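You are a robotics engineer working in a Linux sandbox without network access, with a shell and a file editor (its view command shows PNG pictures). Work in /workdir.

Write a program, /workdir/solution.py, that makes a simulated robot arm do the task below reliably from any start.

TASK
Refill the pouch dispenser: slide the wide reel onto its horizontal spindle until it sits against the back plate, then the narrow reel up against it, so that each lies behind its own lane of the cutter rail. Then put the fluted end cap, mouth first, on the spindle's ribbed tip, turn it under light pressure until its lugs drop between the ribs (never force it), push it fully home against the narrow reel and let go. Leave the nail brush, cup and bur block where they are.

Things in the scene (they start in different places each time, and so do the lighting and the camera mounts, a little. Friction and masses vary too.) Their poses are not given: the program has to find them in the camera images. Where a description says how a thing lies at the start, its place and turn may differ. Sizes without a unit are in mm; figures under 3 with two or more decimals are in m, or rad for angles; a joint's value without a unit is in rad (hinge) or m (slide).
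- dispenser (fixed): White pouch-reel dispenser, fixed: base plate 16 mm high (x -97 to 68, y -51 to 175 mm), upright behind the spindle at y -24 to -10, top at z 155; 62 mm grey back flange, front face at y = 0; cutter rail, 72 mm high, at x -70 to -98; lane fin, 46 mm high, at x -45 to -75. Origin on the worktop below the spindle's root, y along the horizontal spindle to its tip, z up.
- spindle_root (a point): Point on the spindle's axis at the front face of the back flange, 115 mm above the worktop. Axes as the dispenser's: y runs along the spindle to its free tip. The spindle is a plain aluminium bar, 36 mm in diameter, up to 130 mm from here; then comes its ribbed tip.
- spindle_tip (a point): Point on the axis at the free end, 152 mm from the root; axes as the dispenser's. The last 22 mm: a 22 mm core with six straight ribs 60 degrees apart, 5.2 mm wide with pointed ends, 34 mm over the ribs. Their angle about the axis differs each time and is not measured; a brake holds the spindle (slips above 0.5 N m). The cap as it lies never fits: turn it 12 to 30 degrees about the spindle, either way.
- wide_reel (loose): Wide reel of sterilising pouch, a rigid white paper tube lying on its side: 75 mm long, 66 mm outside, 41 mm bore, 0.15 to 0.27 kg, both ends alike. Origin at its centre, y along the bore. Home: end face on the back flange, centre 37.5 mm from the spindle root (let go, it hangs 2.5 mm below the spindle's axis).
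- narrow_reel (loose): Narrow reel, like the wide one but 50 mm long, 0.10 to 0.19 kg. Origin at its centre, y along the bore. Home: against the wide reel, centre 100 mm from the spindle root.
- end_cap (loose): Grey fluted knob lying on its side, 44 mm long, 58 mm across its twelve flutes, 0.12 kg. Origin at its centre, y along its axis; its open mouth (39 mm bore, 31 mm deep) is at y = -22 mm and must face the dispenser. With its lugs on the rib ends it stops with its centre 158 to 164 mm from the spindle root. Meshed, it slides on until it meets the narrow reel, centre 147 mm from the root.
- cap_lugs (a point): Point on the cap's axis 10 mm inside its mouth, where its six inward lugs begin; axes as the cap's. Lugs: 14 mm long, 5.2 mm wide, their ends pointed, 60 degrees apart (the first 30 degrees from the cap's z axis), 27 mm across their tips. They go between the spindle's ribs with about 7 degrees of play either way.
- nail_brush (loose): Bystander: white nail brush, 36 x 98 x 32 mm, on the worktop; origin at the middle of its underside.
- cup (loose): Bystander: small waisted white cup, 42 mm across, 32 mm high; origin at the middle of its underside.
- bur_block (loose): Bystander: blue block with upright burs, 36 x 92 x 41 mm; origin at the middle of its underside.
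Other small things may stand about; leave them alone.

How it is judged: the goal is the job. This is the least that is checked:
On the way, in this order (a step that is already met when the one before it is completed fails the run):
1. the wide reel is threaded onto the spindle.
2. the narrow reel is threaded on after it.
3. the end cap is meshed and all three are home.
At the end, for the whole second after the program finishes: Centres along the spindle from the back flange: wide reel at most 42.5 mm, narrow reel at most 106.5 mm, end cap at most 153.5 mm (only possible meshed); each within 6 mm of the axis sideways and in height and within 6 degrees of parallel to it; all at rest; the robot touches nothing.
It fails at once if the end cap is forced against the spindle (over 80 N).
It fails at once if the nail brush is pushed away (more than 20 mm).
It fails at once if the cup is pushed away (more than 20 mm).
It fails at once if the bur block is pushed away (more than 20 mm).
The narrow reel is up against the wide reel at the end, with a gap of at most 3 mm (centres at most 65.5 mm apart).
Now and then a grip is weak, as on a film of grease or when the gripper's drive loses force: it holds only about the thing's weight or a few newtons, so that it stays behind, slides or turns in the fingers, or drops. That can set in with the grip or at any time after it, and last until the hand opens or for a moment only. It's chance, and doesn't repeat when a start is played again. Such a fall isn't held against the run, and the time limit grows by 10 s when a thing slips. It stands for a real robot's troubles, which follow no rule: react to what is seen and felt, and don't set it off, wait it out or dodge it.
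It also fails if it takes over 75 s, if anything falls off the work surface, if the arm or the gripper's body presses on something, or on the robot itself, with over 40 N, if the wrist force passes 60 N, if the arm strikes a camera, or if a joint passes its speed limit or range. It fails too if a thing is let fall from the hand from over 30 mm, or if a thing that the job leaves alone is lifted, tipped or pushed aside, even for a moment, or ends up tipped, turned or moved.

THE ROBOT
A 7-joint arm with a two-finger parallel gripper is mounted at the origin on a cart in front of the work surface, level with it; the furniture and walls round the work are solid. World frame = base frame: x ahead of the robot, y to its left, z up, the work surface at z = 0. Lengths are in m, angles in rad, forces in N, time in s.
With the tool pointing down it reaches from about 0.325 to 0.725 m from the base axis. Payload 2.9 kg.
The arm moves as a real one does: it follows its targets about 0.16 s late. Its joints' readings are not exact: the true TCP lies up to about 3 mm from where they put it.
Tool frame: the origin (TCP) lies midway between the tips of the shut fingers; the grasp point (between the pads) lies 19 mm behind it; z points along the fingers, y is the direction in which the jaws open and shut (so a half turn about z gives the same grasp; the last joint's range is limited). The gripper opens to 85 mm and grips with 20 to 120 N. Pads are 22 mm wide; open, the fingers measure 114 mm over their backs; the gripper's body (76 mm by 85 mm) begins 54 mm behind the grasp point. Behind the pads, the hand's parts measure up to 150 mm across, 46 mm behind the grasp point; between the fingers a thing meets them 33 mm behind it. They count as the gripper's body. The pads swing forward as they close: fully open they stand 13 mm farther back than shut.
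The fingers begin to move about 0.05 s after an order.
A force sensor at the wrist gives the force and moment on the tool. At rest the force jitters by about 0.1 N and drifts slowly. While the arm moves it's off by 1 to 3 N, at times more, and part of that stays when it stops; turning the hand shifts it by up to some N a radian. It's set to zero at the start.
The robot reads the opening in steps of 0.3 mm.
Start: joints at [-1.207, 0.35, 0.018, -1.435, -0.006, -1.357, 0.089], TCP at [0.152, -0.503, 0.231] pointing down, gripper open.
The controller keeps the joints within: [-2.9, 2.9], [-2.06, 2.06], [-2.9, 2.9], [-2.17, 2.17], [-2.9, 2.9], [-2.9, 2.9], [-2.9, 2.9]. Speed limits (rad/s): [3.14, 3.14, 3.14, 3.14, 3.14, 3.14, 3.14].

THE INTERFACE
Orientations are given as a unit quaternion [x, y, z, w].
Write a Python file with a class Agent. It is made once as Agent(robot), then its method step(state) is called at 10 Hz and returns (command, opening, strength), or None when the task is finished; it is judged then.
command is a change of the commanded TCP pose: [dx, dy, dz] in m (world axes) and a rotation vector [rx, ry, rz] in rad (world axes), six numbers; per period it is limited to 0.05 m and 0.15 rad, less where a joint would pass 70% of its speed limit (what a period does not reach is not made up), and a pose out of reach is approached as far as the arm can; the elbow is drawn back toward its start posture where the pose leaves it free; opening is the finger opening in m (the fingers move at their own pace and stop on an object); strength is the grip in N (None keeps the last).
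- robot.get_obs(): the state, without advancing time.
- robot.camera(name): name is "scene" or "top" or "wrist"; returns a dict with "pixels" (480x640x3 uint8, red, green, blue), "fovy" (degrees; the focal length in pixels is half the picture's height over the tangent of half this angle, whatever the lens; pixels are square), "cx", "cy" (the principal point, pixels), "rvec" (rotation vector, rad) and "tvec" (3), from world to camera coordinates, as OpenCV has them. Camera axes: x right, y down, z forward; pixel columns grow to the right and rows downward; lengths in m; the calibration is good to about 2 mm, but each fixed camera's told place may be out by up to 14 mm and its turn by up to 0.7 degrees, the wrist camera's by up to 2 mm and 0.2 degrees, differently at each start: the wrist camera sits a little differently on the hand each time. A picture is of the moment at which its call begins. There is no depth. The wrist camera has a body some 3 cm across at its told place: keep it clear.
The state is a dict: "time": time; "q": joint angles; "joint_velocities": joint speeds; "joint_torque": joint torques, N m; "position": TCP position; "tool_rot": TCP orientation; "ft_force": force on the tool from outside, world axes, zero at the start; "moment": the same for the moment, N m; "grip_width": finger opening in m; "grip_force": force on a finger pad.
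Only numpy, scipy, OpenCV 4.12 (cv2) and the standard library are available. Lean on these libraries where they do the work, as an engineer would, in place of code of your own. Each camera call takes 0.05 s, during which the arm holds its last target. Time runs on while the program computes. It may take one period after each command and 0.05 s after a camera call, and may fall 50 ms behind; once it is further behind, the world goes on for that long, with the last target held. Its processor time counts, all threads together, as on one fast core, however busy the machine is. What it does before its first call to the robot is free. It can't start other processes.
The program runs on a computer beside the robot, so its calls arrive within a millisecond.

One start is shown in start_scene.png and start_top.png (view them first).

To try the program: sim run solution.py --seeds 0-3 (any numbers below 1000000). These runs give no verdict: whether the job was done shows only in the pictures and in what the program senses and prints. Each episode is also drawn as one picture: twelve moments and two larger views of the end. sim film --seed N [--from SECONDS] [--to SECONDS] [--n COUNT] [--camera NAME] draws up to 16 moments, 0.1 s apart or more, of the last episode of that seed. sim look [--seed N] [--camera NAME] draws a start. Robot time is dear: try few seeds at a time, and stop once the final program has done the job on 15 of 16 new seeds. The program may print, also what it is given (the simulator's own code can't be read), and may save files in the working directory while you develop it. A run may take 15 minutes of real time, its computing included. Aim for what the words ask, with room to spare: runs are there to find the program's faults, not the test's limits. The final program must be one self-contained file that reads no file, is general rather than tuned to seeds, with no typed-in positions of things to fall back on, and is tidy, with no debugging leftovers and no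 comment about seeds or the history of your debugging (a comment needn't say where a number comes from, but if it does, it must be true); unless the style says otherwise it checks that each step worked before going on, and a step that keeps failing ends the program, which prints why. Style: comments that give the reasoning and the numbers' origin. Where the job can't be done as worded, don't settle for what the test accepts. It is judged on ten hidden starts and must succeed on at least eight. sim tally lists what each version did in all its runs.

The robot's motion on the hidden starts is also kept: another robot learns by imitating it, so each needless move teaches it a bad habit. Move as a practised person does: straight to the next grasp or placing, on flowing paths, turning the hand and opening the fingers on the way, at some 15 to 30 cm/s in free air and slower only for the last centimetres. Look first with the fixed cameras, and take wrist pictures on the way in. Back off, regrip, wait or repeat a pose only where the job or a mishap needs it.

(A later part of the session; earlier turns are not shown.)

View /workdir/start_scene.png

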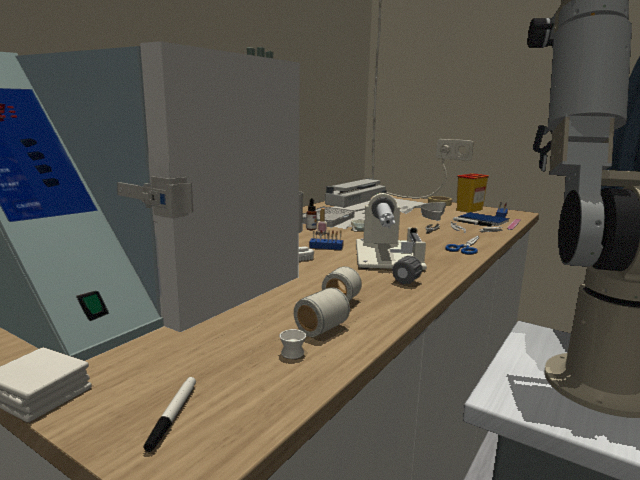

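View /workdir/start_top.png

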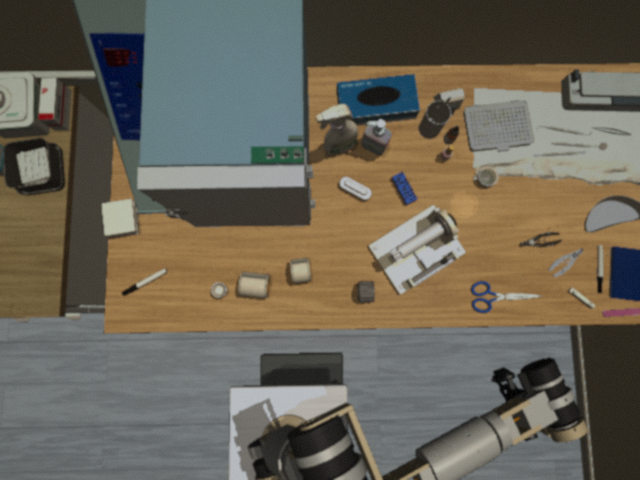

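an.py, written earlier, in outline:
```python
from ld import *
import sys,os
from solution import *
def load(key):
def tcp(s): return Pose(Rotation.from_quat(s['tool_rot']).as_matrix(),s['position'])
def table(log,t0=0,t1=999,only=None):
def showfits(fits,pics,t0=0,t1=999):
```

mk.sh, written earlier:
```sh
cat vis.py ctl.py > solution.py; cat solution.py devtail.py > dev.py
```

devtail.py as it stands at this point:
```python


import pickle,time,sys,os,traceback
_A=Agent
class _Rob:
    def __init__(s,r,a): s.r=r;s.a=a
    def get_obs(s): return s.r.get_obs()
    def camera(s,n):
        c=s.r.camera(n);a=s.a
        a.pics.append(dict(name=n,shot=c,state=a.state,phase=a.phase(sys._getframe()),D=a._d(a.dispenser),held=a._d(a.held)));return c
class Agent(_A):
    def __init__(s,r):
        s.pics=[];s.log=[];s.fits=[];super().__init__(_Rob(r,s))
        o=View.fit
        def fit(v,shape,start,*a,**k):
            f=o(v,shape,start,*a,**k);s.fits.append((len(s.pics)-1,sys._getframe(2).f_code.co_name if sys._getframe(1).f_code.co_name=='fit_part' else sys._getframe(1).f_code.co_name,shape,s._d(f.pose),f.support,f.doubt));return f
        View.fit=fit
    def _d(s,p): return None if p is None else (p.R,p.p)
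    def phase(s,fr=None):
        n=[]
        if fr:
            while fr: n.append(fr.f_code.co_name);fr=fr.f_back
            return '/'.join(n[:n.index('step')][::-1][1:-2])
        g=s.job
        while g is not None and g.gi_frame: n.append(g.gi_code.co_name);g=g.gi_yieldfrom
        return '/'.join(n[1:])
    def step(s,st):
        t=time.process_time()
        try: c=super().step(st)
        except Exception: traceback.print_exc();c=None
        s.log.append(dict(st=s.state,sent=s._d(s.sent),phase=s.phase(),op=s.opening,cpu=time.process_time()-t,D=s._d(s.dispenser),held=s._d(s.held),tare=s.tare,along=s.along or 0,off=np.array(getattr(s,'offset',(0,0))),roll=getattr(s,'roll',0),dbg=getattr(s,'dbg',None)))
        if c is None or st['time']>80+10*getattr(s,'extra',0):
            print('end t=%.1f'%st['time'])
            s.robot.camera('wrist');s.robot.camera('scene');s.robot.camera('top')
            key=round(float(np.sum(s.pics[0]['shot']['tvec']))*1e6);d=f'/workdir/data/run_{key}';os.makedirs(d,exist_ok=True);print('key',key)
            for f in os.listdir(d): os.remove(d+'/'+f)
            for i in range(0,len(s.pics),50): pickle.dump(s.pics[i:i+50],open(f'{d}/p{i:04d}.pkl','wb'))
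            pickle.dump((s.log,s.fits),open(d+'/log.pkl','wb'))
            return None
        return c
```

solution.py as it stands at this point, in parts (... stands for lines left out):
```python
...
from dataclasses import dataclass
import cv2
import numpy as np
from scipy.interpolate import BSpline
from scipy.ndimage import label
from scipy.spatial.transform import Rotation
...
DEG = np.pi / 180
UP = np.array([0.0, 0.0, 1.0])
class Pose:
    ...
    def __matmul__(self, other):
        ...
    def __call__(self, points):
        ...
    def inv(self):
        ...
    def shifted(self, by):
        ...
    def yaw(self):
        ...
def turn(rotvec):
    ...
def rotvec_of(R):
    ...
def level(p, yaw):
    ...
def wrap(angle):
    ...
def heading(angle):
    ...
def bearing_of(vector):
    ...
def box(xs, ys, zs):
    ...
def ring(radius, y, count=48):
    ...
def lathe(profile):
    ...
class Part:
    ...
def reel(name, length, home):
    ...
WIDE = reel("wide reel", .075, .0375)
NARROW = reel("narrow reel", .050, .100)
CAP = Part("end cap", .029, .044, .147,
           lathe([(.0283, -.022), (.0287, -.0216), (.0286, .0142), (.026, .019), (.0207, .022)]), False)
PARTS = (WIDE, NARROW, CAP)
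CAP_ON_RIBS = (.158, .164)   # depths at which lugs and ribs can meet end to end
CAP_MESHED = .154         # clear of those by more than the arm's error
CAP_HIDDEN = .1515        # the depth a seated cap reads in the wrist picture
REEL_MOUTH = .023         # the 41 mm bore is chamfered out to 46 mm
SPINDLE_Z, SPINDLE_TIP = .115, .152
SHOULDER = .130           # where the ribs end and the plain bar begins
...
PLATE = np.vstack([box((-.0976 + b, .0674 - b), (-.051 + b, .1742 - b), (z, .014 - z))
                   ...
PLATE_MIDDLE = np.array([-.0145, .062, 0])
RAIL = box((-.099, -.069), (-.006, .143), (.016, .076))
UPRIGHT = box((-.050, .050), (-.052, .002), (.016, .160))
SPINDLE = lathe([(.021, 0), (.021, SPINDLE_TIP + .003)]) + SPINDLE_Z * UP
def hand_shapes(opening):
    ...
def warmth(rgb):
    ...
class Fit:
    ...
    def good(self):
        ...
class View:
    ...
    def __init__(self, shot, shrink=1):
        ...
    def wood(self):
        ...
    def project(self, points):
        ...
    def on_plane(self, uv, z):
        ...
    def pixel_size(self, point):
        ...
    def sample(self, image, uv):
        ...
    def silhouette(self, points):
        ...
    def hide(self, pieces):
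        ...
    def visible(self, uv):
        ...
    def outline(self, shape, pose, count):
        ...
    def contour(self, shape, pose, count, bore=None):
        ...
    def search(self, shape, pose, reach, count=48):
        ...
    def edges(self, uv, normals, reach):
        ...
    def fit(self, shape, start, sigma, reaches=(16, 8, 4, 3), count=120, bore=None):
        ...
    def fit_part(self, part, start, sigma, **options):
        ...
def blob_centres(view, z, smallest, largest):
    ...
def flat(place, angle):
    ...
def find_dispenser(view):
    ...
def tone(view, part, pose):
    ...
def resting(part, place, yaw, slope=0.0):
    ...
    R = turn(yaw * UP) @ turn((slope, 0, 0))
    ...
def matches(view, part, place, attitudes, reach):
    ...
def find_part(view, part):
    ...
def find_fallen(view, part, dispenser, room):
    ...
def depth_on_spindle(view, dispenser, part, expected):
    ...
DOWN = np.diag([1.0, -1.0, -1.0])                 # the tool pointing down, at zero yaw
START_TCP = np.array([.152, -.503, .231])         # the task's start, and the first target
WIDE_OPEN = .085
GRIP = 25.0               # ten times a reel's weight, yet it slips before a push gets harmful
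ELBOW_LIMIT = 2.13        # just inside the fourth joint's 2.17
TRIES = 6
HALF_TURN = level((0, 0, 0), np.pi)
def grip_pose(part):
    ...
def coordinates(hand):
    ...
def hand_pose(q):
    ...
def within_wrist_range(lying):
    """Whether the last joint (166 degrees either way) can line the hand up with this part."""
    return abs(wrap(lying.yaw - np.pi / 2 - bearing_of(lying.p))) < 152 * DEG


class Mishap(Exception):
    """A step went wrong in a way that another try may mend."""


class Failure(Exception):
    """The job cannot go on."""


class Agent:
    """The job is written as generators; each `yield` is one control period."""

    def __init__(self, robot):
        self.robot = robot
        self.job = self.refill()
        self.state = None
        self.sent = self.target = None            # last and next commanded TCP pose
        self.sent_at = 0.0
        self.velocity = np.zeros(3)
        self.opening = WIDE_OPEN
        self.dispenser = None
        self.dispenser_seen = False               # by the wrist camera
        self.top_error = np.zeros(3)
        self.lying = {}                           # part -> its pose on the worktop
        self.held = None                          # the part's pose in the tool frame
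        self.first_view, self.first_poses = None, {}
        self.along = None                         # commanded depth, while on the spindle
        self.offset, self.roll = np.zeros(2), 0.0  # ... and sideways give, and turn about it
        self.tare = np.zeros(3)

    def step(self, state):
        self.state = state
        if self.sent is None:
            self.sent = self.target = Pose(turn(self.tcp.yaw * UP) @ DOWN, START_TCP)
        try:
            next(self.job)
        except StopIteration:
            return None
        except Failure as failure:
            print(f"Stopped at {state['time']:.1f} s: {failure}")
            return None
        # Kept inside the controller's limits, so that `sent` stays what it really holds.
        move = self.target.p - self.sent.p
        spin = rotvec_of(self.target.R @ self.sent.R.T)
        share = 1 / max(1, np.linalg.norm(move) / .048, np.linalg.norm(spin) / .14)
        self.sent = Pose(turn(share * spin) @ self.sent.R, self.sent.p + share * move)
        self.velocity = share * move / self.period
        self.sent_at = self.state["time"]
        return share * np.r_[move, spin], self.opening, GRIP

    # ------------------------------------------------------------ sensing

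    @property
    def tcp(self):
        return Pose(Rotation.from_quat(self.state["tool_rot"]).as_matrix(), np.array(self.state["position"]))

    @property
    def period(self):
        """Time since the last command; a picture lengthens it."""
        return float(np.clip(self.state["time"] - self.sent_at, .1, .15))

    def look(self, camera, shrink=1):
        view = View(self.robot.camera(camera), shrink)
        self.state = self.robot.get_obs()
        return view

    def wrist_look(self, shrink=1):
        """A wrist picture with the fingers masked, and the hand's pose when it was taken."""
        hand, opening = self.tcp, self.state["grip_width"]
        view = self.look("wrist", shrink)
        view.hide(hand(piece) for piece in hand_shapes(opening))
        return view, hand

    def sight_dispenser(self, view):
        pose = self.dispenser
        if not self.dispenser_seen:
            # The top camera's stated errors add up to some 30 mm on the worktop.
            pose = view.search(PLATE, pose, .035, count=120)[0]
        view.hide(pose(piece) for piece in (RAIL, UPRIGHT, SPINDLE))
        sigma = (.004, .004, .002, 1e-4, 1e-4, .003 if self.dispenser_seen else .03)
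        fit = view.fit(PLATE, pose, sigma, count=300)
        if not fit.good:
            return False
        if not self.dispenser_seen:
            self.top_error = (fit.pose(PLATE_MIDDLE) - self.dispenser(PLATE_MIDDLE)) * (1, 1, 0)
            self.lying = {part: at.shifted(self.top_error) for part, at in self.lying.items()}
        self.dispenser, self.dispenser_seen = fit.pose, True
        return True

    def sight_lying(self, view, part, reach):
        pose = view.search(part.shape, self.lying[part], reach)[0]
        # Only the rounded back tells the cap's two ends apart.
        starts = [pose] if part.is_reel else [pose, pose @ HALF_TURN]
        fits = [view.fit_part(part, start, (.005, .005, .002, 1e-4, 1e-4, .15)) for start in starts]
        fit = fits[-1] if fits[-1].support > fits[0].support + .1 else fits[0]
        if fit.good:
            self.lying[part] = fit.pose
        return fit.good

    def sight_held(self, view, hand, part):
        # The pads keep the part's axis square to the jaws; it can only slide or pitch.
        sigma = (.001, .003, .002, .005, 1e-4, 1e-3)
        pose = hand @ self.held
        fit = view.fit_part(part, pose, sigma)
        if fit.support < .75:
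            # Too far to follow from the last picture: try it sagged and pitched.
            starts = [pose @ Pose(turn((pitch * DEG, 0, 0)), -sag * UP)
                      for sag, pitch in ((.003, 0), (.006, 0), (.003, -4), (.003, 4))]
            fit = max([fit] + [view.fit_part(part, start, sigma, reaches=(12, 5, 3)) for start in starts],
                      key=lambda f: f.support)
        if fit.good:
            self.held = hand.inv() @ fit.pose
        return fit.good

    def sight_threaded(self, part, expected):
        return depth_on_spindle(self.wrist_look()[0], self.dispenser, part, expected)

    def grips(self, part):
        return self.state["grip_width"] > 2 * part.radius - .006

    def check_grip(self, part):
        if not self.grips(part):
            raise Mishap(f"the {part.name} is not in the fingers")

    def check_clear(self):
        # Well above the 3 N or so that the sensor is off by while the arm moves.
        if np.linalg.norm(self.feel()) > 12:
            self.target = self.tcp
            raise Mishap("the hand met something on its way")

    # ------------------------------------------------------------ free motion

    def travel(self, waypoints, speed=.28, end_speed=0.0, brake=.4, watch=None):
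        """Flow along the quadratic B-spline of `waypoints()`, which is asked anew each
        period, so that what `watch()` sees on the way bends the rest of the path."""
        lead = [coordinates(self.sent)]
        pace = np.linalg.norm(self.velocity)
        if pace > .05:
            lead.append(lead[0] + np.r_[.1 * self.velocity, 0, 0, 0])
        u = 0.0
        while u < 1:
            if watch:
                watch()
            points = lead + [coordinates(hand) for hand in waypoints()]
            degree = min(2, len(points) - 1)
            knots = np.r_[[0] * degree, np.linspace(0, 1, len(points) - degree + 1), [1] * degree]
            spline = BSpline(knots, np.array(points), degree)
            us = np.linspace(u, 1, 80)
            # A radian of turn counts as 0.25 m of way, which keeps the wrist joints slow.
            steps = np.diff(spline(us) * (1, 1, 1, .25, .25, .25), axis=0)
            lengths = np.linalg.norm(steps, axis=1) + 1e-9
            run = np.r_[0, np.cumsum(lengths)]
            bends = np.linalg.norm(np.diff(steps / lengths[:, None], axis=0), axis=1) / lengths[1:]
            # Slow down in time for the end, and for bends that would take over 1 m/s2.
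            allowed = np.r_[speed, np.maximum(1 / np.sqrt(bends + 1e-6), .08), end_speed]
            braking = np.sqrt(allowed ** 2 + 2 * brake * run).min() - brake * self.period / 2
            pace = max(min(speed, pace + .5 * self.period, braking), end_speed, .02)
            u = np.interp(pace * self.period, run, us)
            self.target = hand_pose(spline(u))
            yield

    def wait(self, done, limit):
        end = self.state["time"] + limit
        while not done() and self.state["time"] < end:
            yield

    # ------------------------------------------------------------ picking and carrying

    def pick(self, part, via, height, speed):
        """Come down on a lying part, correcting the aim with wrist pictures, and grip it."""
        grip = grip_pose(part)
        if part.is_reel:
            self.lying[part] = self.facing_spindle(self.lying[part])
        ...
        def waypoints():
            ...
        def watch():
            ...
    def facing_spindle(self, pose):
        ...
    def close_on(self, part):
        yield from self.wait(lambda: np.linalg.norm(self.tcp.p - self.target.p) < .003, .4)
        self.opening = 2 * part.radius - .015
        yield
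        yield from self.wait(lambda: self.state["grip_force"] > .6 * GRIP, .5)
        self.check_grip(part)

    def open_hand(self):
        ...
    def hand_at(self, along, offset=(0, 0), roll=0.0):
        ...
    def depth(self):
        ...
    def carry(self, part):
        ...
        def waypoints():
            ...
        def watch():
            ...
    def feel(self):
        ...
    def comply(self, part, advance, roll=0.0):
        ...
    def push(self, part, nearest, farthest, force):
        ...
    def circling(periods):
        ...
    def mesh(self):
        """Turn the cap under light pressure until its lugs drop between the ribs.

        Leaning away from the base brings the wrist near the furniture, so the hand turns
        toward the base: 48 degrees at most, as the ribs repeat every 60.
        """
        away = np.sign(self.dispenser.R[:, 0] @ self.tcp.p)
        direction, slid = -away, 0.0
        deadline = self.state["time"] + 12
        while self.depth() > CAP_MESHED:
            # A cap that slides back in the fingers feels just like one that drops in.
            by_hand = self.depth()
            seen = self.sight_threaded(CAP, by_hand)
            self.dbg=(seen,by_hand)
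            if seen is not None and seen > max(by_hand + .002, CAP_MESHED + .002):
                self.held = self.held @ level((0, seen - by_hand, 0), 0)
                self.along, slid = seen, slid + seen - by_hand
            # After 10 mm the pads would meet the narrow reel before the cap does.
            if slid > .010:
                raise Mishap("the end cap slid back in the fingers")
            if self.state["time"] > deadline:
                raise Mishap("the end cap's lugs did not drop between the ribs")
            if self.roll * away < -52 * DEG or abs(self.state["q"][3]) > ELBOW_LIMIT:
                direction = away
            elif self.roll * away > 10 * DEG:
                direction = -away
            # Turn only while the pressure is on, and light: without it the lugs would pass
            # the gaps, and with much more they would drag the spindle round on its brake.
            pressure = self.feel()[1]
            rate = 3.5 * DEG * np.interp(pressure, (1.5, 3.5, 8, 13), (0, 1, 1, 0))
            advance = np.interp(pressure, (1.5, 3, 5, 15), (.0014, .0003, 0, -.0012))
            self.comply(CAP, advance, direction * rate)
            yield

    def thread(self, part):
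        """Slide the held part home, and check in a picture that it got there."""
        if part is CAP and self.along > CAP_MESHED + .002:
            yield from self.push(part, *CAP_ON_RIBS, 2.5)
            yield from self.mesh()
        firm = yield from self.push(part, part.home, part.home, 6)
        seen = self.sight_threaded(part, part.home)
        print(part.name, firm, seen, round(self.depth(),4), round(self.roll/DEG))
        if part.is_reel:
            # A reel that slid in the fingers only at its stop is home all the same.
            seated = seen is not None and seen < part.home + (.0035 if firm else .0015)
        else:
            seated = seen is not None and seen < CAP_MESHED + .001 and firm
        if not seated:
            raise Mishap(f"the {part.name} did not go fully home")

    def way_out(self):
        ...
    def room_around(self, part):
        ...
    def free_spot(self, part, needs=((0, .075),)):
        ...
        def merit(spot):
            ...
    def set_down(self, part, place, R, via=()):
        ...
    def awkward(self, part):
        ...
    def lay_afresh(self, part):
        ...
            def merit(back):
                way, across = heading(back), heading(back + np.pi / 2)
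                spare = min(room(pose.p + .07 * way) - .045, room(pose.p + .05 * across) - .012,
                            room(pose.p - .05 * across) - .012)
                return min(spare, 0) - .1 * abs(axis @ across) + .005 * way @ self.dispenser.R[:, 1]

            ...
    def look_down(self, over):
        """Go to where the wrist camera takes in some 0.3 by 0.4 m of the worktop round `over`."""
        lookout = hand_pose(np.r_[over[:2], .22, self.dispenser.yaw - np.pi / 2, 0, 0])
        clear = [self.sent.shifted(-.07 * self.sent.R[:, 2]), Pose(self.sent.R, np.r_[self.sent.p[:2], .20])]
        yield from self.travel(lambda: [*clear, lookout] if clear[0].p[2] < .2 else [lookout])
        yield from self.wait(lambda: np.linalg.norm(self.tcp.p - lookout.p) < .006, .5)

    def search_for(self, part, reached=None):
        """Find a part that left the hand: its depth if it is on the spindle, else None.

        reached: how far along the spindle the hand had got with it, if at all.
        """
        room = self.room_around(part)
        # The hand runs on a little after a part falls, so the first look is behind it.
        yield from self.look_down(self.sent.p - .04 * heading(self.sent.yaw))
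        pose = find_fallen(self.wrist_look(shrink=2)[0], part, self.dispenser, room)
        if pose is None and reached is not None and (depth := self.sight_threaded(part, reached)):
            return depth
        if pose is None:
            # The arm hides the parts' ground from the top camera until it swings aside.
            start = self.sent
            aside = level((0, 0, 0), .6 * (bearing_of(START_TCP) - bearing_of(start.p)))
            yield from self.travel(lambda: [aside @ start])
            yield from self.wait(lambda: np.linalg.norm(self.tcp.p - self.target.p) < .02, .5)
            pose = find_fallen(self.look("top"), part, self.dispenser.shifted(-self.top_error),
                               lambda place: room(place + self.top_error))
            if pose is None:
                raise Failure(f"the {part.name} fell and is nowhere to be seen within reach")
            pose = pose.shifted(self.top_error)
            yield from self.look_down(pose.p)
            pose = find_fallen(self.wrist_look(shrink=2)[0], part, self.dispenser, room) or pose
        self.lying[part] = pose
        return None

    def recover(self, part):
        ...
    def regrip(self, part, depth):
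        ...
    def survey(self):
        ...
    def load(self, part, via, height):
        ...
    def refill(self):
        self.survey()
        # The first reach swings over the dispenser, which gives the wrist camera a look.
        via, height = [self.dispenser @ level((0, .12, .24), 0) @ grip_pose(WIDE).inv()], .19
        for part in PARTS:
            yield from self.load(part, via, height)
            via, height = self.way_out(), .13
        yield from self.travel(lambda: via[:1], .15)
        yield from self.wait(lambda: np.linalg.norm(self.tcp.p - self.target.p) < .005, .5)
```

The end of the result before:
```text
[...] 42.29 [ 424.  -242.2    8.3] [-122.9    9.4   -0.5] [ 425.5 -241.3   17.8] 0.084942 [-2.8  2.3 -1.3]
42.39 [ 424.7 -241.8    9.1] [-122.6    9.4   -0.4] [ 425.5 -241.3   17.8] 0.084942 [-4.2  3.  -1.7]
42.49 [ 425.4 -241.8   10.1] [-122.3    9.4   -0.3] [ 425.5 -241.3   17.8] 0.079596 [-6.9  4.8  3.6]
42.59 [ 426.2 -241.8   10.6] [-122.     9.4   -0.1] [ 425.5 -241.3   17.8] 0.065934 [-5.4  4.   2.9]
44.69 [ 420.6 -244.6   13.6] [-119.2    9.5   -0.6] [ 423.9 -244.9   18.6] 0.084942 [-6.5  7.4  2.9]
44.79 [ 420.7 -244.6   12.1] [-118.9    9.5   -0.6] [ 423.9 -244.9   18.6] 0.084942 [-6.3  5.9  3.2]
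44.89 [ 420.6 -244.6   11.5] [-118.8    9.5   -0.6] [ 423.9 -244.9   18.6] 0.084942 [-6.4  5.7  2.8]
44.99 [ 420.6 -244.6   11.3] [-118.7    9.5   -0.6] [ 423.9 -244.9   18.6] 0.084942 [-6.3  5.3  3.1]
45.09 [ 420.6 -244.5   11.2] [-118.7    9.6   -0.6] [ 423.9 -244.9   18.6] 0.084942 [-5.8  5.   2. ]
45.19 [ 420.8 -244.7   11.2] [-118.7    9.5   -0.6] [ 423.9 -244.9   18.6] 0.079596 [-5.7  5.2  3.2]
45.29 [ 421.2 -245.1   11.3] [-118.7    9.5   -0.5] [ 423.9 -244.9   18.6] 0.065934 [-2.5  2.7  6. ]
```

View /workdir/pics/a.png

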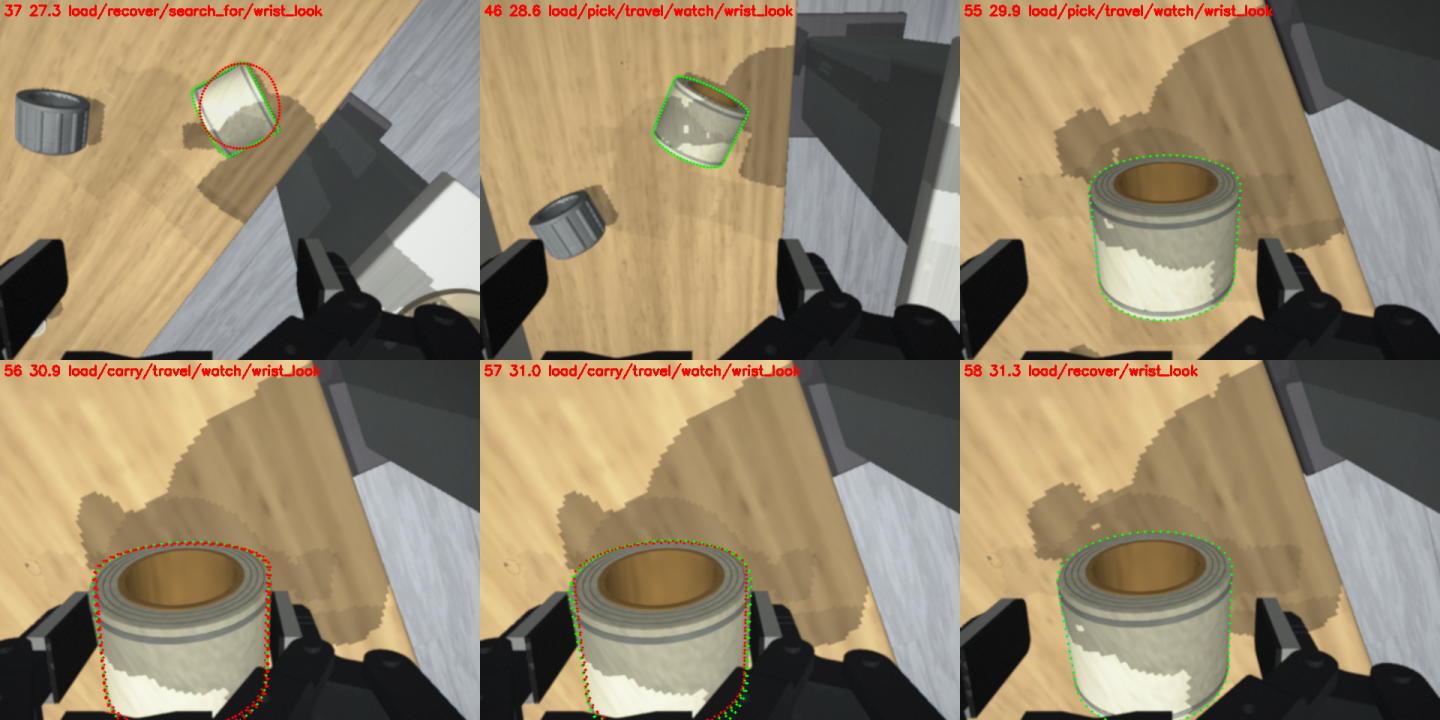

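```bash
cd /workdir && python -c "
from an import *
for key in (1763872,1797856):
  log,fits,pics=load(key)
  for k,l in enumerate(log):
    if k>2 and k%3==0 and ('lay_af' in l['phase'] or 'look_down' in l['phase']):
      H=tcp(l['st']);S=Pose(*log[k-2]['sent']);print(round(l['st']['time'],1),l['phase'][-22:],(H.p*1000).round(0),((H.p-S.p)*1000).round(0),(rotvec_of(H.R@S.R.T)/DEG).round(0),np.round(l['st']['q'],2),np.abs(l['st']['joint_velocities']).max().round(1))
  print()
"
```

```text
14.2 h_for/look_down/travel [ 393. -150.   56.] [-4.  2. -7.] [0. 1. 0.] [-0.2   0.34 -0.07 -1.97  0.03 -0.84  1.12] 0.3
14.5 h_for/look_down/travel [ 394. -148.  101.] [ -2.   3. -14.] [ 0.  0. -0.] [-0.19  0.27 -0.08 -1.92  0.03 -0.96  1.12] 0.6
14.8 h_for/look_down/travel [ 395. -148.  160.] [ -2.   2. -13.] [ 0.  0. -0.] [-0.19  0.2  -0.08 -1.84  0.02 -1.12  1.12] 0.4
15.1 h_for/look_down/travel [ 391. -136.  197.] [-2. -3. -9.] [ 0.  0. -3.] [-0.18  0.14 -0.06 -1.8   0.01 -1.21  1.02] 0.5
15.4 h_for/look_down/travel [ 389. -118.  213.] [-2. -1. -5.] [ 0.  0. -2.] [-0.16  0.1  -0.03 -1.79  0.01 -1.25  0.88] 0.3
15.7 over/lay_afresh/travel [ 390. -112.  220.] [-1.  1.  0.] [-0. -0. -0.] [-0.14  0.09 -0.03 -1.79 -0.   -1.26  0.83] 0.2
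16.0 over/lay_afresh/travel [ 382. -103.  207.] [-0. -8.  5.] [ 1.  1. -1.] [-0.07  0.02 -0.02 -1.91 -0.1  -1.14  0.98] 0.9
16.3 over/lay_afresh/travel [372. -78. 182.] [ 1. -8.  7.] [ 2.  1. -1.] [ 0.11 -0.05  0.01 -2.12 -0.32 -0.99  1.34] 1.3
16.6 over/lay_afresh/travel [365. -56. 162.] [ 3. -6. 13.] [ 7.  3. -0.] [ 0.67  0.   -0.4  -2.16 -0.45 -0.92  1.59] 2.1
16.9 over/lay_afresh/travel [356. -44. 129.] [ 0. -7.  4.] [9. 7. 0.] [ 1.27  0.27 -0.95 -2.17 -0.3  -0.79  1.61] 1.5
17.2 over/lay_afresh/travel [355. -36. 110.] [ 0. -4. 10.] [9. 6. 1.] [ 1.46  0.66 -1.18 -2.17  0.1  -0.64  1.35] 1.0
17.5 over/lay_afresh/travel [365. -53.  88.] [ 0. -0. 13.] [8. 5. 1.] [ 1.37  0.8  -1.18 -2.16  0.31 -0.54  1.15] 0.5
17.8 over/lay_afresh/travel [375. -72.  64.] [ 0. -2. 13.] [8. 5. 1.] [ 1.25  0.85 -1.13 -2.16  0.41 -0.46  1.03] 0.4
18.1 over/lay_afresh/travel [382. -88.  47.] [ 1. -6. 11.] [8. 5. 0.] [ 1.16  0.87 -1.08 -2.16  0.44 -0.4   0.98] 0.2
18.4 over/lay_afresh/travel [385. -97.  37.] [-0. -8.  9.] [7. 5. 0.] [ 1.11  0.88 -1.04 -2.17  0.45 -0.36  0.96] 0.1
18.7 y_afresh/close_on/wait [ 386. -100.   33.] [ 0. -9.  8.] [7. 5. 0.] [ 1.09  0.88 -1.03 -2.17  0.46 -0.34  0.96] 0.0
19.0 y_afresh/close_on/wait [ 386. -100.   33.] [ 0. -9.  8.] [7. 5. 0.] [ 1.09  0.88 -1.03 -2.17  0.46 -0.34  0.95] 0.0
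19.3 afresh/set_down/travel [ 387. -100.   33.] [ 1. -9.  8.] [ 7.  5. -0.] [ 1.09  0.88 -1.03 -2.17  0.46 -0.34  0.97] 0.0
19.6 afresh/set_down/travel [377. -91.  51.] [ -2. -13.  -0.] [ 7.  5. -0.] [ 1.17  0.87 -1.09 -2.17  0.45 -0.41  0.98] 0.5
19.9 afresh/set_down/travel [373. -78.  94.] [-2. -8. -4.] [7. 5. 0.] [ 1.29  0.83 -1.22 -2.14  0.4  -0.54  1.  ] 0.4
20.2 afresh/set_down/travel [372. -77. 112.] [-3. -6.  2.] [7. 4. 1.] [ 1.25  0.76 -1.26 -2.07  0.38 -0.68  0.99] 0.5
20.5 afresh/set_down/travel [372. -82. 112.] [-4. -8.  5.] [6. 3. 2.] [ 1.05  0.65 -1.18 -1.97  0.4  -0.84  0.97] 0.8
20.8 afresh/set_down/travel [372. -85. 103.] [-4. -7.  5.] [6. 3. 2.] [ 0.78  0.57 -1.03 -1.89  0.44 -0.96  0.95] 1.0
21.1 afresh/set_down/travel [374. -88.  91.] [-4. -7.  5.] [7. 2. 2.] [ 0.48  0.52 -0.86 -1.84  0.52 -1.05  0.91] 1.0
21.4 afresh/set_down/travel [375. -91.  79.] [-4. -6.  5.] [7. 1. 2.] [ 0.2   0.51 -0.7  -1.83  0.63 -1.13  0.84] 0.9
21.7 afresh/set_down/travel [380. -96.  69.] [ 0. -7.  9.] [ 6. -1.  2.] [-0.06  0.53 -0.56 -1.83  0.76 -1.2   0.76] 0.8
22.0 afresh/set_down/travel [ 379. -101.   54.] [-2. -9.  8.] [ 6. -2.  3.] [-0.31  0.58 -0.44 -1.85  0.88 -1.25  0.66] 0.8
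22.3 afresh/set_down/travel [ 378. -106.   42.] [ -3. -12.   7.] [ 6. -3.  2.] [-0.5   0.63 -0.34 -1.88  0.98 -1.28  0.57] 0.4
22.6 er/lay_afresh/set_down [ 380. -104.   40.] [-1. -9.  8.] [ 8. -4.  1.] [-0.58  0.64 -0.28 -1.9   0.99 -1.28  0.55] 0.2
22.9 er/lay_afresh/set_down [ 382. -104.   33.] [ 1. -9.  9.] [ 8. -4.  1.] [-0.61  0.65 -0.23 -1.91  0.99 -1.25  0.54] 0.1
23.2 er/lay_afresh/set_down [ 382. -104.   28.] [ 0. -9.  8.] [ 8. -4.  1.] [-0.64  0.65 -0.19 -1.91  0.98 -1.23  0.54] 0.1
23.5 er/lay_afresh/set_down [ 381. -104.   25.] [ 0. -9.  8.] [ 8. -4.  1.] [-0.67  0.65 -0.16 -1.92  0.97 -1.21  0.55] 0.1
23.8 er/lay_afresh/set_down [ 382. -104.   22.] [ 0. -9.  9.] [ 8. -4.  1.] [-0.69  0.65 -0.13 -1.92  0.96 -1.2   0.55] 0.1
24.1 et_down/open_hand/wait [ 382. -104.   18.] [ 0. -9.  9.] [ 8. -4.  1.] [-0.71  0.65 -0.11 -1.93  0.95 -1.18  0.55] 0.1
24.4 h_for/look_down/travel [ 380. -108.   22.] [-1. -4.  4.] [ 8. -4.  1.] [-0.73  0.64 -0.09 -1.92  0.92 -1.19  0.57] 0.1
24.7 h_for/look_down/travel [ 375. -124.   45.] [ 2. -5.  2.] [ 8. -4.  1.] [-0.76  0.6  -0.09 -1.9   0.88 -1.24  0.61] 0.3
25.0 h_for/look_down/travel [ 368. -142.  105.] [ -0. -12.  -6.] [ 8. -4.  0.] [-0.8   0.48 -0.09 -1.87  0.83 -1.35  0.72] 0.5
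25.3 h_for/look_down/travel [ 372. -133.  158.] [ -3. -16.  -0.] [ 8. -4.  0.] [-0.78  0.37 -0.06 -1.83  0.78 -1.42  0.84] 0.4
25.6 h_for/look_down/travel [ 380. -117.  191.] [ -4. -16.   2.] [10. -2. -2.] [-0.69  0.3   0.   -1.75  0.64 -1.47  0.94] 0.6
25.9 h_for/look_down/travel [ 386. -104.  208.] [ -4. -15.   5.] [11.  0. -2.] [-0.58  0.27  0.07 -1.67  0.46 -1.5   0.96] 0.6
26.2 h_for/look_down/travel [390. -94. 219.] [ -5. -15.   6.] [10.  3. -2.] [-0.47  0.23  0.13 -1.65  0.28 -1.5   0.93] 0.5
26.5 h_for/look_down/travel [398. -81. 228.] [  0. -10.  10.] [ 9.  5. -1.] [-0.37  0.18  0.16 -1.66  0.16 -1.46  0.87] 0.3
26.8 rch_for/look_down/wait [400. -77. 228.] [ 0. -8.  8.] [8. 6. 0.] [-0.31  0.15  0.16 -1.69  0.1  -1.42  0.82] 0.1
27.1 rch_for/look_down/wait [400. -77. 228.] [ 0. -9.  8.] [7. 5. 1.] [-0.29  0.15  0.14 -1.69  0.09 -1.41  0.81] 0.1

16.8 h_for/look_down/travel [ 457. -293.   99.] [-3. -4.  1.] [-0.  0. -0.] [-0.52  0.49  0.04 -1.59 -0.03 -1.05  0.4 ] 0.1
17.1 h_for/look_down/travel [ 459. -290.  129.] [ -1.  -0. -10.] [ 0.  0. -0.] [-0.51  0.46  0.04 -1.55 -0.03 -1.13  0.39] 0.4
17.4 h_for/look_down/travel [ 459. -290.  178.] [-1. -1. -9.] [-0.  0. -0.] [-0.51  0.41  0.04 -1.48 -0.02 -1.24  0.39] 0.3
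17.7 h_for/look_down/travel [ 448. -273.  212.] [ 6. -4. -2.] [-0. -0.  0.] [-0.49  0.35  0.04 -1.49 -0.02 -1.3   0.4 ] 0.2
18.1 over/lay_afresh/travel [ 434. -258.  219.] [ 0.  1. -1.] [-0. -0. -0.] [-0.47  0.31  0.03 -1.53 -0.01 -1.31  0.42] 0.2
18.4 over/lay_afresh/travel [ 421. -245.  206.] [-0. -4.  3.] [ 1.  1. -0.] [-0.41  0.22  0.   -1.69 -0.05 -1.15  0.5 ] 0.8
18.7 over/lay_afresh/travel [ 404. -219.  182.] [ 1. -4.  5.] [ 2.  1. -1.] [-0.26  0.09 -0.03 -1.96 -0.22 -0.88  0.76] 1.2
19.0 over/lay_afresh/travel [ 390. -196.  158.] [ 2. -3.  5.] [ 3.  2. -1.] [ 0.09  0.05 -0.26 -2.15 -0.44 -0.69  1.11] 1.9
19.3 over/lay_afresh/travel [ 375. -178.  119.] [ -1.  -1. -11.] [9. 6. 0.] [ 0.7   0.26 -0.84 -2.17 -0.27 -0.54  1.1 ] 1.8
19.6 over/lay_afresh/travel [ 368. -168.   99.] [-2. -0. -8.] [10.  7.  1.] [ 0.97  0.6  -1.16 -2.17  0.31 -0.42  0.69] 1.8
19.9 over/lay_afresh/travel [ 375. -180.   80.] [-4.  2. -2.] [8. 6. 1.] [ 0.92  0.72 -1.15 -2.17  0.56 -0.33  0.48] 0.5
20.2 over/lay_afresh/travel [ 385. -199.   56.] [-6.  1. -3.] [8. 6. 1.] [ 0.77  0.72 -1.03 -2.16  0.59 -0.25  0.42] 0.5
20.5 over/lay_afresh/travel [ 392. -216.   38.] [-7. -3. -3.] [8. 6. 0.] [ 0.64  0.73 -0.94 -2.15  0.6  -0.19  0.39] 0.3
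20.8 over/lay_afresh/travel [ 401. -224.   26.] [-2. -2. -5.] [8. 6. 1.] [ 0.57  0.74 -0.88 -2.13  0.6  -0.15  0.36] 0.2
21.1 y_afresh/close_on/wait [ 405. -228.   20.] [-0. -3. -6.] [8. 6. 1.] [ 0.54  0.75 -0.85 -2.12  0.6  -0.14  0.35] 0.0
21.4 er/lay_afresh/close_on [ 406. -228.   19.] [ 0. -3. -7.] [7. 6. 1.] [ 0.54  0.75 -0.85 -2.12  0.6  -0.13  0.35] 0.0
21.7 afresh/set_down/travel [ 406. -228.   20.] [ 1. -3. -7.] [7. 6. 1.] [ 0.54  0.75 -0.85 -2.12  0.6  -0.13  0.35] 0.0
22.0 afresh/set_down/travel [ 403. -218.   39.] [  5.  -6. -13.] [7. 6. 1.] [ 0.63  0.74 -0.93 -2.12  0.6  -0.19  0.38] 0.6
22.3 afresh/set_down/travel [ 396. -205.   85.] [  3.  -0. -19.] [8. 6. 1.] [ 0.8   0.71 -1.11 -2.1   0.56 -0.34  0.42] 0.6
22.6 afresh/set_down/travel [ 398. -201.  113.] [  3.   3. -15.] [7. 4. 3.] [ 0.78  0.7  -1.18 -1.98  0.52 -0.59  0.49] 0.9
22.9 afresh/set_down/travel [ 401. -203.  125.] [  1.   1. -12.] [7. 3. 3.] [ 0.6   0.66 -1.11 -1.82  0.49 -0.85  0.59] 0.7
23.2 afresh/set_down/travel [ 405. -205.  128.] [  0.  -0. -11.] [7. 2. 3.] [ 0.38  0.63 -0.97 -1.69  0.48 -1.05  0.68] 0.8
23.5 afresh/set_down/travel [ 410. -206.  127.] [  0.  -1. -11.] [7. 0. 3.] [ 0.16  0.61 -0.83 -1.6   0.52 -1.19  0.76] 0.7
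23.8 afresh/set_down/travel [ 414. -207.  124.] [  0.  -1. -12.] [ 7. -1.  3.] [-0.05  0.6  -0.69 -1.55  0.6  -1.3   0.82] 0.7
24.1 afresh/set_down/travel [ 420. -208.  120.] [  1.  -2. -11.] [ 7. -2.  3.] [-0.25  0.6  -0.57 -1.54  0.7  -1.36  0.86] 0.6
24.4 afresh/set_down/travel [ 424. -212.  115.] [  0.  -5. -11.] [ 6. -3.  3.] [-0.43  0.6  -0.46 -1.57  0.81 -1.38  0.87] 0.6
24.7 afresh/set_down/travel [ 427. -214.  108.] [-2. -6. -6.] [ 5. -5.  3.] [-0.6   0.6  -0.36 -1.65  0.95 -1.37  0.83] 0.5
25.0 afresh/set_down/travel [ 430. -215.   87.] [-0. -6. -4.] [ 6. -6.  1.] [-0.71  0.63 -0.27 -1.71  1.02 -1.33  0.78] 0.3
25.3 afresh/set_down/travel [ 430. -213.   48.] [ 0. -4.  0.] [ 7. -7.  1.] [-0.77  0.68 -0.2  -1.73  1.03 -1.26  0.71] 0.2
25.6 er/lay_afresh/set_down [ 432. -212.   27.] [ 1. -4. -4.] [ 7. -7.  1.] [-0.81  0.71 -0.14 -1.75  1.02 -1.21  0.69] 0.2
25.9 et_down/open_hand/wait [ 431. -213.   18.] [ 1. -4. -5.] [ 7. -7.  1.] [-0.85  0.72 -0.09 -1.75  1.   -1.18  0.69] 0.2
26.2 h_for/look_down/travel [ 429. -215.   14.] [ -0.  -0. -10.] [ 7. -6.  1.] [-0.88  0.72 -0.05 -1.75  0.98 -1.17  0.7 ] 0.1
26.5 h_for/look_down/travel [ 418. -230.   48.] [  3.   1. -16.] [ 7. -6.  1.] [-0.93  0.66 -0.04 -1.74  0.92 -1.22  0.75] 0.4
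26.8 h_for/look_down/travel [ 412. -239.  111.] [ -3.  -9. -19.] [ 7. -6.  0.] [-0.95  0.54 -0.03 -1.72  0.88 -1.3   0.87] 0.4
27.1 h_for/look_down/travel [ 419. -230.  152.] [ -5. -10. -14.] [ 8. -6. -1.] [-0.93  0.47  0.01 -1.67  0.8  -1.36  0.97] 0.5
27.4 h_for/look_down/travel [ 429. -218.  177.] [ -5.  -9. -11.] [10. -4. -2.] [-0.86  0.47  0.08 -1.54  0.63 -1.46  1.02] 0.6
27.7 h_for/look_down/travel [ 437. -209.  195.] [-4. -8. -7.] [10. -2. -2.] [-0.77  0.47  0.14 -1.43  0.44 -1.54  0.99] 0.6
28.0 h_for/look_down/travel [ 443. -202.  200.] [ -4.  -8. -10.] [11.  1. -2.] [-0.69  0.46  0.19 -1.38  0.27 -1.58  0.89] 0.5
28.3 h_for/look_down/travel [ 452. -193.  209.] [-1. -6. -7.] [10.  4. -2.] [-0.6   0.43  0.23 -1.38  0.13 -1.56  0.75] 0.5
28.6 h_for/look_down/travel [ 457. -186.  213.] [ 1. -3. -6.] [ 9.  6. -1.] [-0.54  0.39  0.23 -1.43  0.04 -1.5   0.61] 0.3
28.9 rch_for/look_down/wait [ 458. -184.  214.] [ 1. -2. -6.] [7. 6. 1.] [-0.51  0.37  0.23 -1.45  0.01 -1.47  0.55] 0.1
29.2 rch_for/look_down/wait [ 457. -185.  213.] [-0. -4. -7.] [7. 6. 1.] [-0.49  0.37  0.21 -1.46  0.01 -1.47  0.54] 0.1
```

```bash
cd /workdir && python -c "
from an import *
from scipy.optimize import least_squares
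P=[];Z=[];Q=[]
for key in (1763872,1797856,1803141):
  log,fits,pics=load(key)
  for l in log: H=tcp(l['st']);P.append(H.p);Z.append(H.R[:,2]);Q.append(l['st']['q'][3])
P,Z,Q=map(np.array,(P,Z,Q))
def r(x):
  h,L,a,b=x;return np.linalg.norm(P-L*Z-h*UP,axis=1)-np.sqrt(a*a+b*b+2*a*b*np.cos(Q))
s=least_squares(r,[.35,.28,.4,.39]);print(s.x,np.abs(s.fun).max());h,L,a,b=s.x
for q in (2.0,2.05,2.1,2.13,2.17): print(q,np.sqrt(a*a+b*b+2*a*b*np.cos(q)))
for reach in (.36,.38,.42,.46,.5):
  print(reach,[ (bk,round(float(min(np.linalg.norm(np.array([reach,0,.03])+(L+o)*(np.sin(42*DEG)*heading(bk*DEG)+np.cos(42*DEG)*UP)-h*UP) for o in (0,.13))),3)) for bk in (60,75,90,105,120,135,150)])
"
```

```text
[0.2027 0.2315 0.388  0.388 ] 0.0574694451329919
2.0 0.41931933872094085
2.05 0.40286372942483617
2.1 0.38615634341174787
2.13 0.37601539632280595
2.17 0.36236292773087236
0.36 [(60, 0.458), (75, 0.427), (90, 0.392), (105, 0.353), (120, 0.313), (135, 0.272), (150, 0.216)]
0.38 [(60, 0.477), (75, 0.446), (90, 0.41), (105, 0.371), (120, 0.331), (135, 0.287), (150, 0.23)]
0.42 [(60, 0.515), (75, 0.484), (90, 0.448), (105, 0.408), (120, 0.368), (135, 0.317), (150, 0.261)]
0.46 [(60, 0.554), (75, 0.522), (90, 0.485), (105, 0.446), (120, 0.405), (135, 0.349), (150, 0.294)]
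0.5 [(60, 0.593), (75, 0.56), (90, 0.523), (105, 0.484), (120, 0.443), (135, 0.383), (150, 0.329)]
```

```bash
cd /workdir && python -c "
from an import *
from scipy.optimize import least_squares
P=[];Z=[];Q=[];A=[]
for key in (1763872,1797856,1803141):
  log,fits,pics=load(key)
  for l in log: H=tcp(l['st']);P.append(H.p);Z.append(H.R[:,2]);Q.append(l['st']['q'][3]);A.append(l['st']['q'])
P,Z,Q,A=map(np.array,(P,Z,Q,A))
# chain z y z y z y z with link offsets
import itertools
best=None
for s in itertools.product((1,-1),repeat=3):
  R=np.tile(np.eye(3),(len(A),1,1));Rs=[R]
  for j in range(7):
    ax=np.array([0,0,1.]) if j%2==0 else np.array([0,s[j//2],0.])
    R=R@Rotation.from_rotvec(A[:,j:j+1]*ax).as_matrix();Rs.append(R)
  e=np.abs(Rs[-1][:,:,2]-Z).max()
  if e<.1:
    M=np.concatenate([Rs[k] for k in (0,1,2,3,4,5,6,7)],axis=2).reshape(-1,24)
    x=np.linalg.lstsq(M,P.ravel(),rcond=1e-4)[0];print(s,e,x.reshape(-1,3).round(3),np.abs(M@x-P.ravel()).max())
"
```

```text
(1, -1, -1) 8.881784197001252e-16 [[-0.    -0.     0.114]
 [ 0.     0.033  0.114]
 [ 0.     0.033  0.212]
 [-0.    -0.029  0.212]
 [-0.    -0.029  0.193]
 [-0.    -0.026  0.193]
 [-0.    -0.026  0.156]
 [-0.    -0.     0.156]] 1.5543122344752192e-15
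```

```bash
cd /workdir && python - <<'E'
s=open('ctl.py').read()
def rep(a,b):
    global s
    assert s.count(a)==1,a
    s=s.replace(a,b)
rep('''    # ------------------------------------------------------------ picking and carrying
''','''    def arrive(self, within):
        """Let the arm catch up with its target at the end of a free move."""
        def there():
            return np.linalg.norm(self.tcp.p - self.target.p) < within

        yield from self.wait(there, .4)
        # At a joint's limit the controller drops part of a command for good.  Only that
        # leaves the hand turned over 2 degrees off, and the rest has to be sent again.
        if np.linalg.norm(rotvec_of(self.tcp.R @ self.sent.R.T)) > 2 * DEG and not there():
            self.sent = self.tcp
            yield from self.wait(there, .8)

    # ------------------------------------------------------------ picking and carrying
''')
rep("yield from self.wait(lambda: np.linalg.norm(self.tcp.p - self.target.p) < .003, .4)","yield from self.arrive(.003)")
rep("yield from self.wait(lambda: np.linalg.norm(self.tcp.p - lookout.p) < .006, .5)","yield from self.arrive(.005)")
rep("yield from self.wait(lambda: np.linalg.norm(self.tcp.p - self.target.p) < .02, .5)","yield from self.arrive(.02)")
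rep("yield from self.wait(lambda: np.linalg.norm(self.tcp.p - self.target.p) < .005, .5)","yield from self.arrive(.005)")
rep('''                return min(spare, 0) - .1 * abs(axis @ across) + .005 * way @ self.dispenser.R[:, 1]
''','''                # The leaning wrist stands 0.21 m out; within 0.42 m of the base, the elbow is at its stop.
                cramped = max(0, .42 - np.hypot(*(pose.p + .21 * way)[:2]))
                return min(spare, 0) - .3 * cramped - .1 * abs(axis @ across) + .005 * way @ self.dispenser.R[:, 1]
''')
rep("            self.dbg=(seen,by_hand)\n","")
rep("        print(part.name, firm, seen, round(self.depth(),4), round(self.roll/DEG))\n","")
open('ctl.py','w').write(s)
t=open('devtail.py').read()
t=t.replace("    def _d(s,p)","""    def sight_threaded(s,part,exp):
        r=super().sight_threaded(part,exp);s.dbg=(r,s.depth() if s.held else exp)
        if sys._getframe(1).f_code.co_name=='thread': print('  %.1f'%s.state['time'],part.name,sys._getframe(1).f_locals['firm'],r and round(r,4),round(s.depth(),4),round(s.roll/DEG))
        return r
    def _d(s,p)""",1)
open('devtail.py','w').write(t)
E
sh mk.sh; tail -1 inj.py; P=$(tail -1 inj.py); (cat dev.py inj.txt; echo "$P") > inj.py; sim run inj.py --seeds 6,8
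```

```text
PLANS={1763872:(1,'z',.04,4),1743537:(2,'d',.1,4),1797856:(1,'d',.02,4),1803141:(2,'d',.015,4),0:0}
seed 6: ran (46.55 s, 0.15 s of it while the program computed)
  peaks (forces smoothed over 0.04 s; joint_speed as a share of its limit): {'wrist_N': 19.37, 'joint_speed': 0.48}
  printed:
    plan (1, 'z', 0.04, 4)
      9.2 wide reel True 0.0375 0.0376 0
    inject at 12.9 0.148 0.058
    13.6 s: the narrow reel slipped in the fingers
    13.8 s: the narrow reel is not in the fingers
      33.5 narrow reel True 0.0995 0.0998 0
      44.3 end cap True 0.1505 0.1453 -46
    end t=45.1
    key 1763872
seed 8: ran (50.3 s, 0.1 s of it while the program computed)
  peaks (forces smoothed over 0.04 s; joint_speed as a share of its limit): {'wrist_N': 12.03, 'joint_speed': 0.51}
  printed:
    plan (1, 'd', 0.02, 4)
      9.6 wide reel True 0.0377 0.0377 0
    inject at 15.8 0.019 0.08
    16.4 s: the narrow reel is not in the fingers
      37.5 narrow reel True 0.1 0.1 0
      48.0 end cap True 0.1512 0.1469 -22
    end t=48.9
    key 1797856
seed 6 drawn, picture: /workdir/pics/film_45_6.png
seed 8 drawn, picture: /workdir/pics/film_45_8.png
2 run
```

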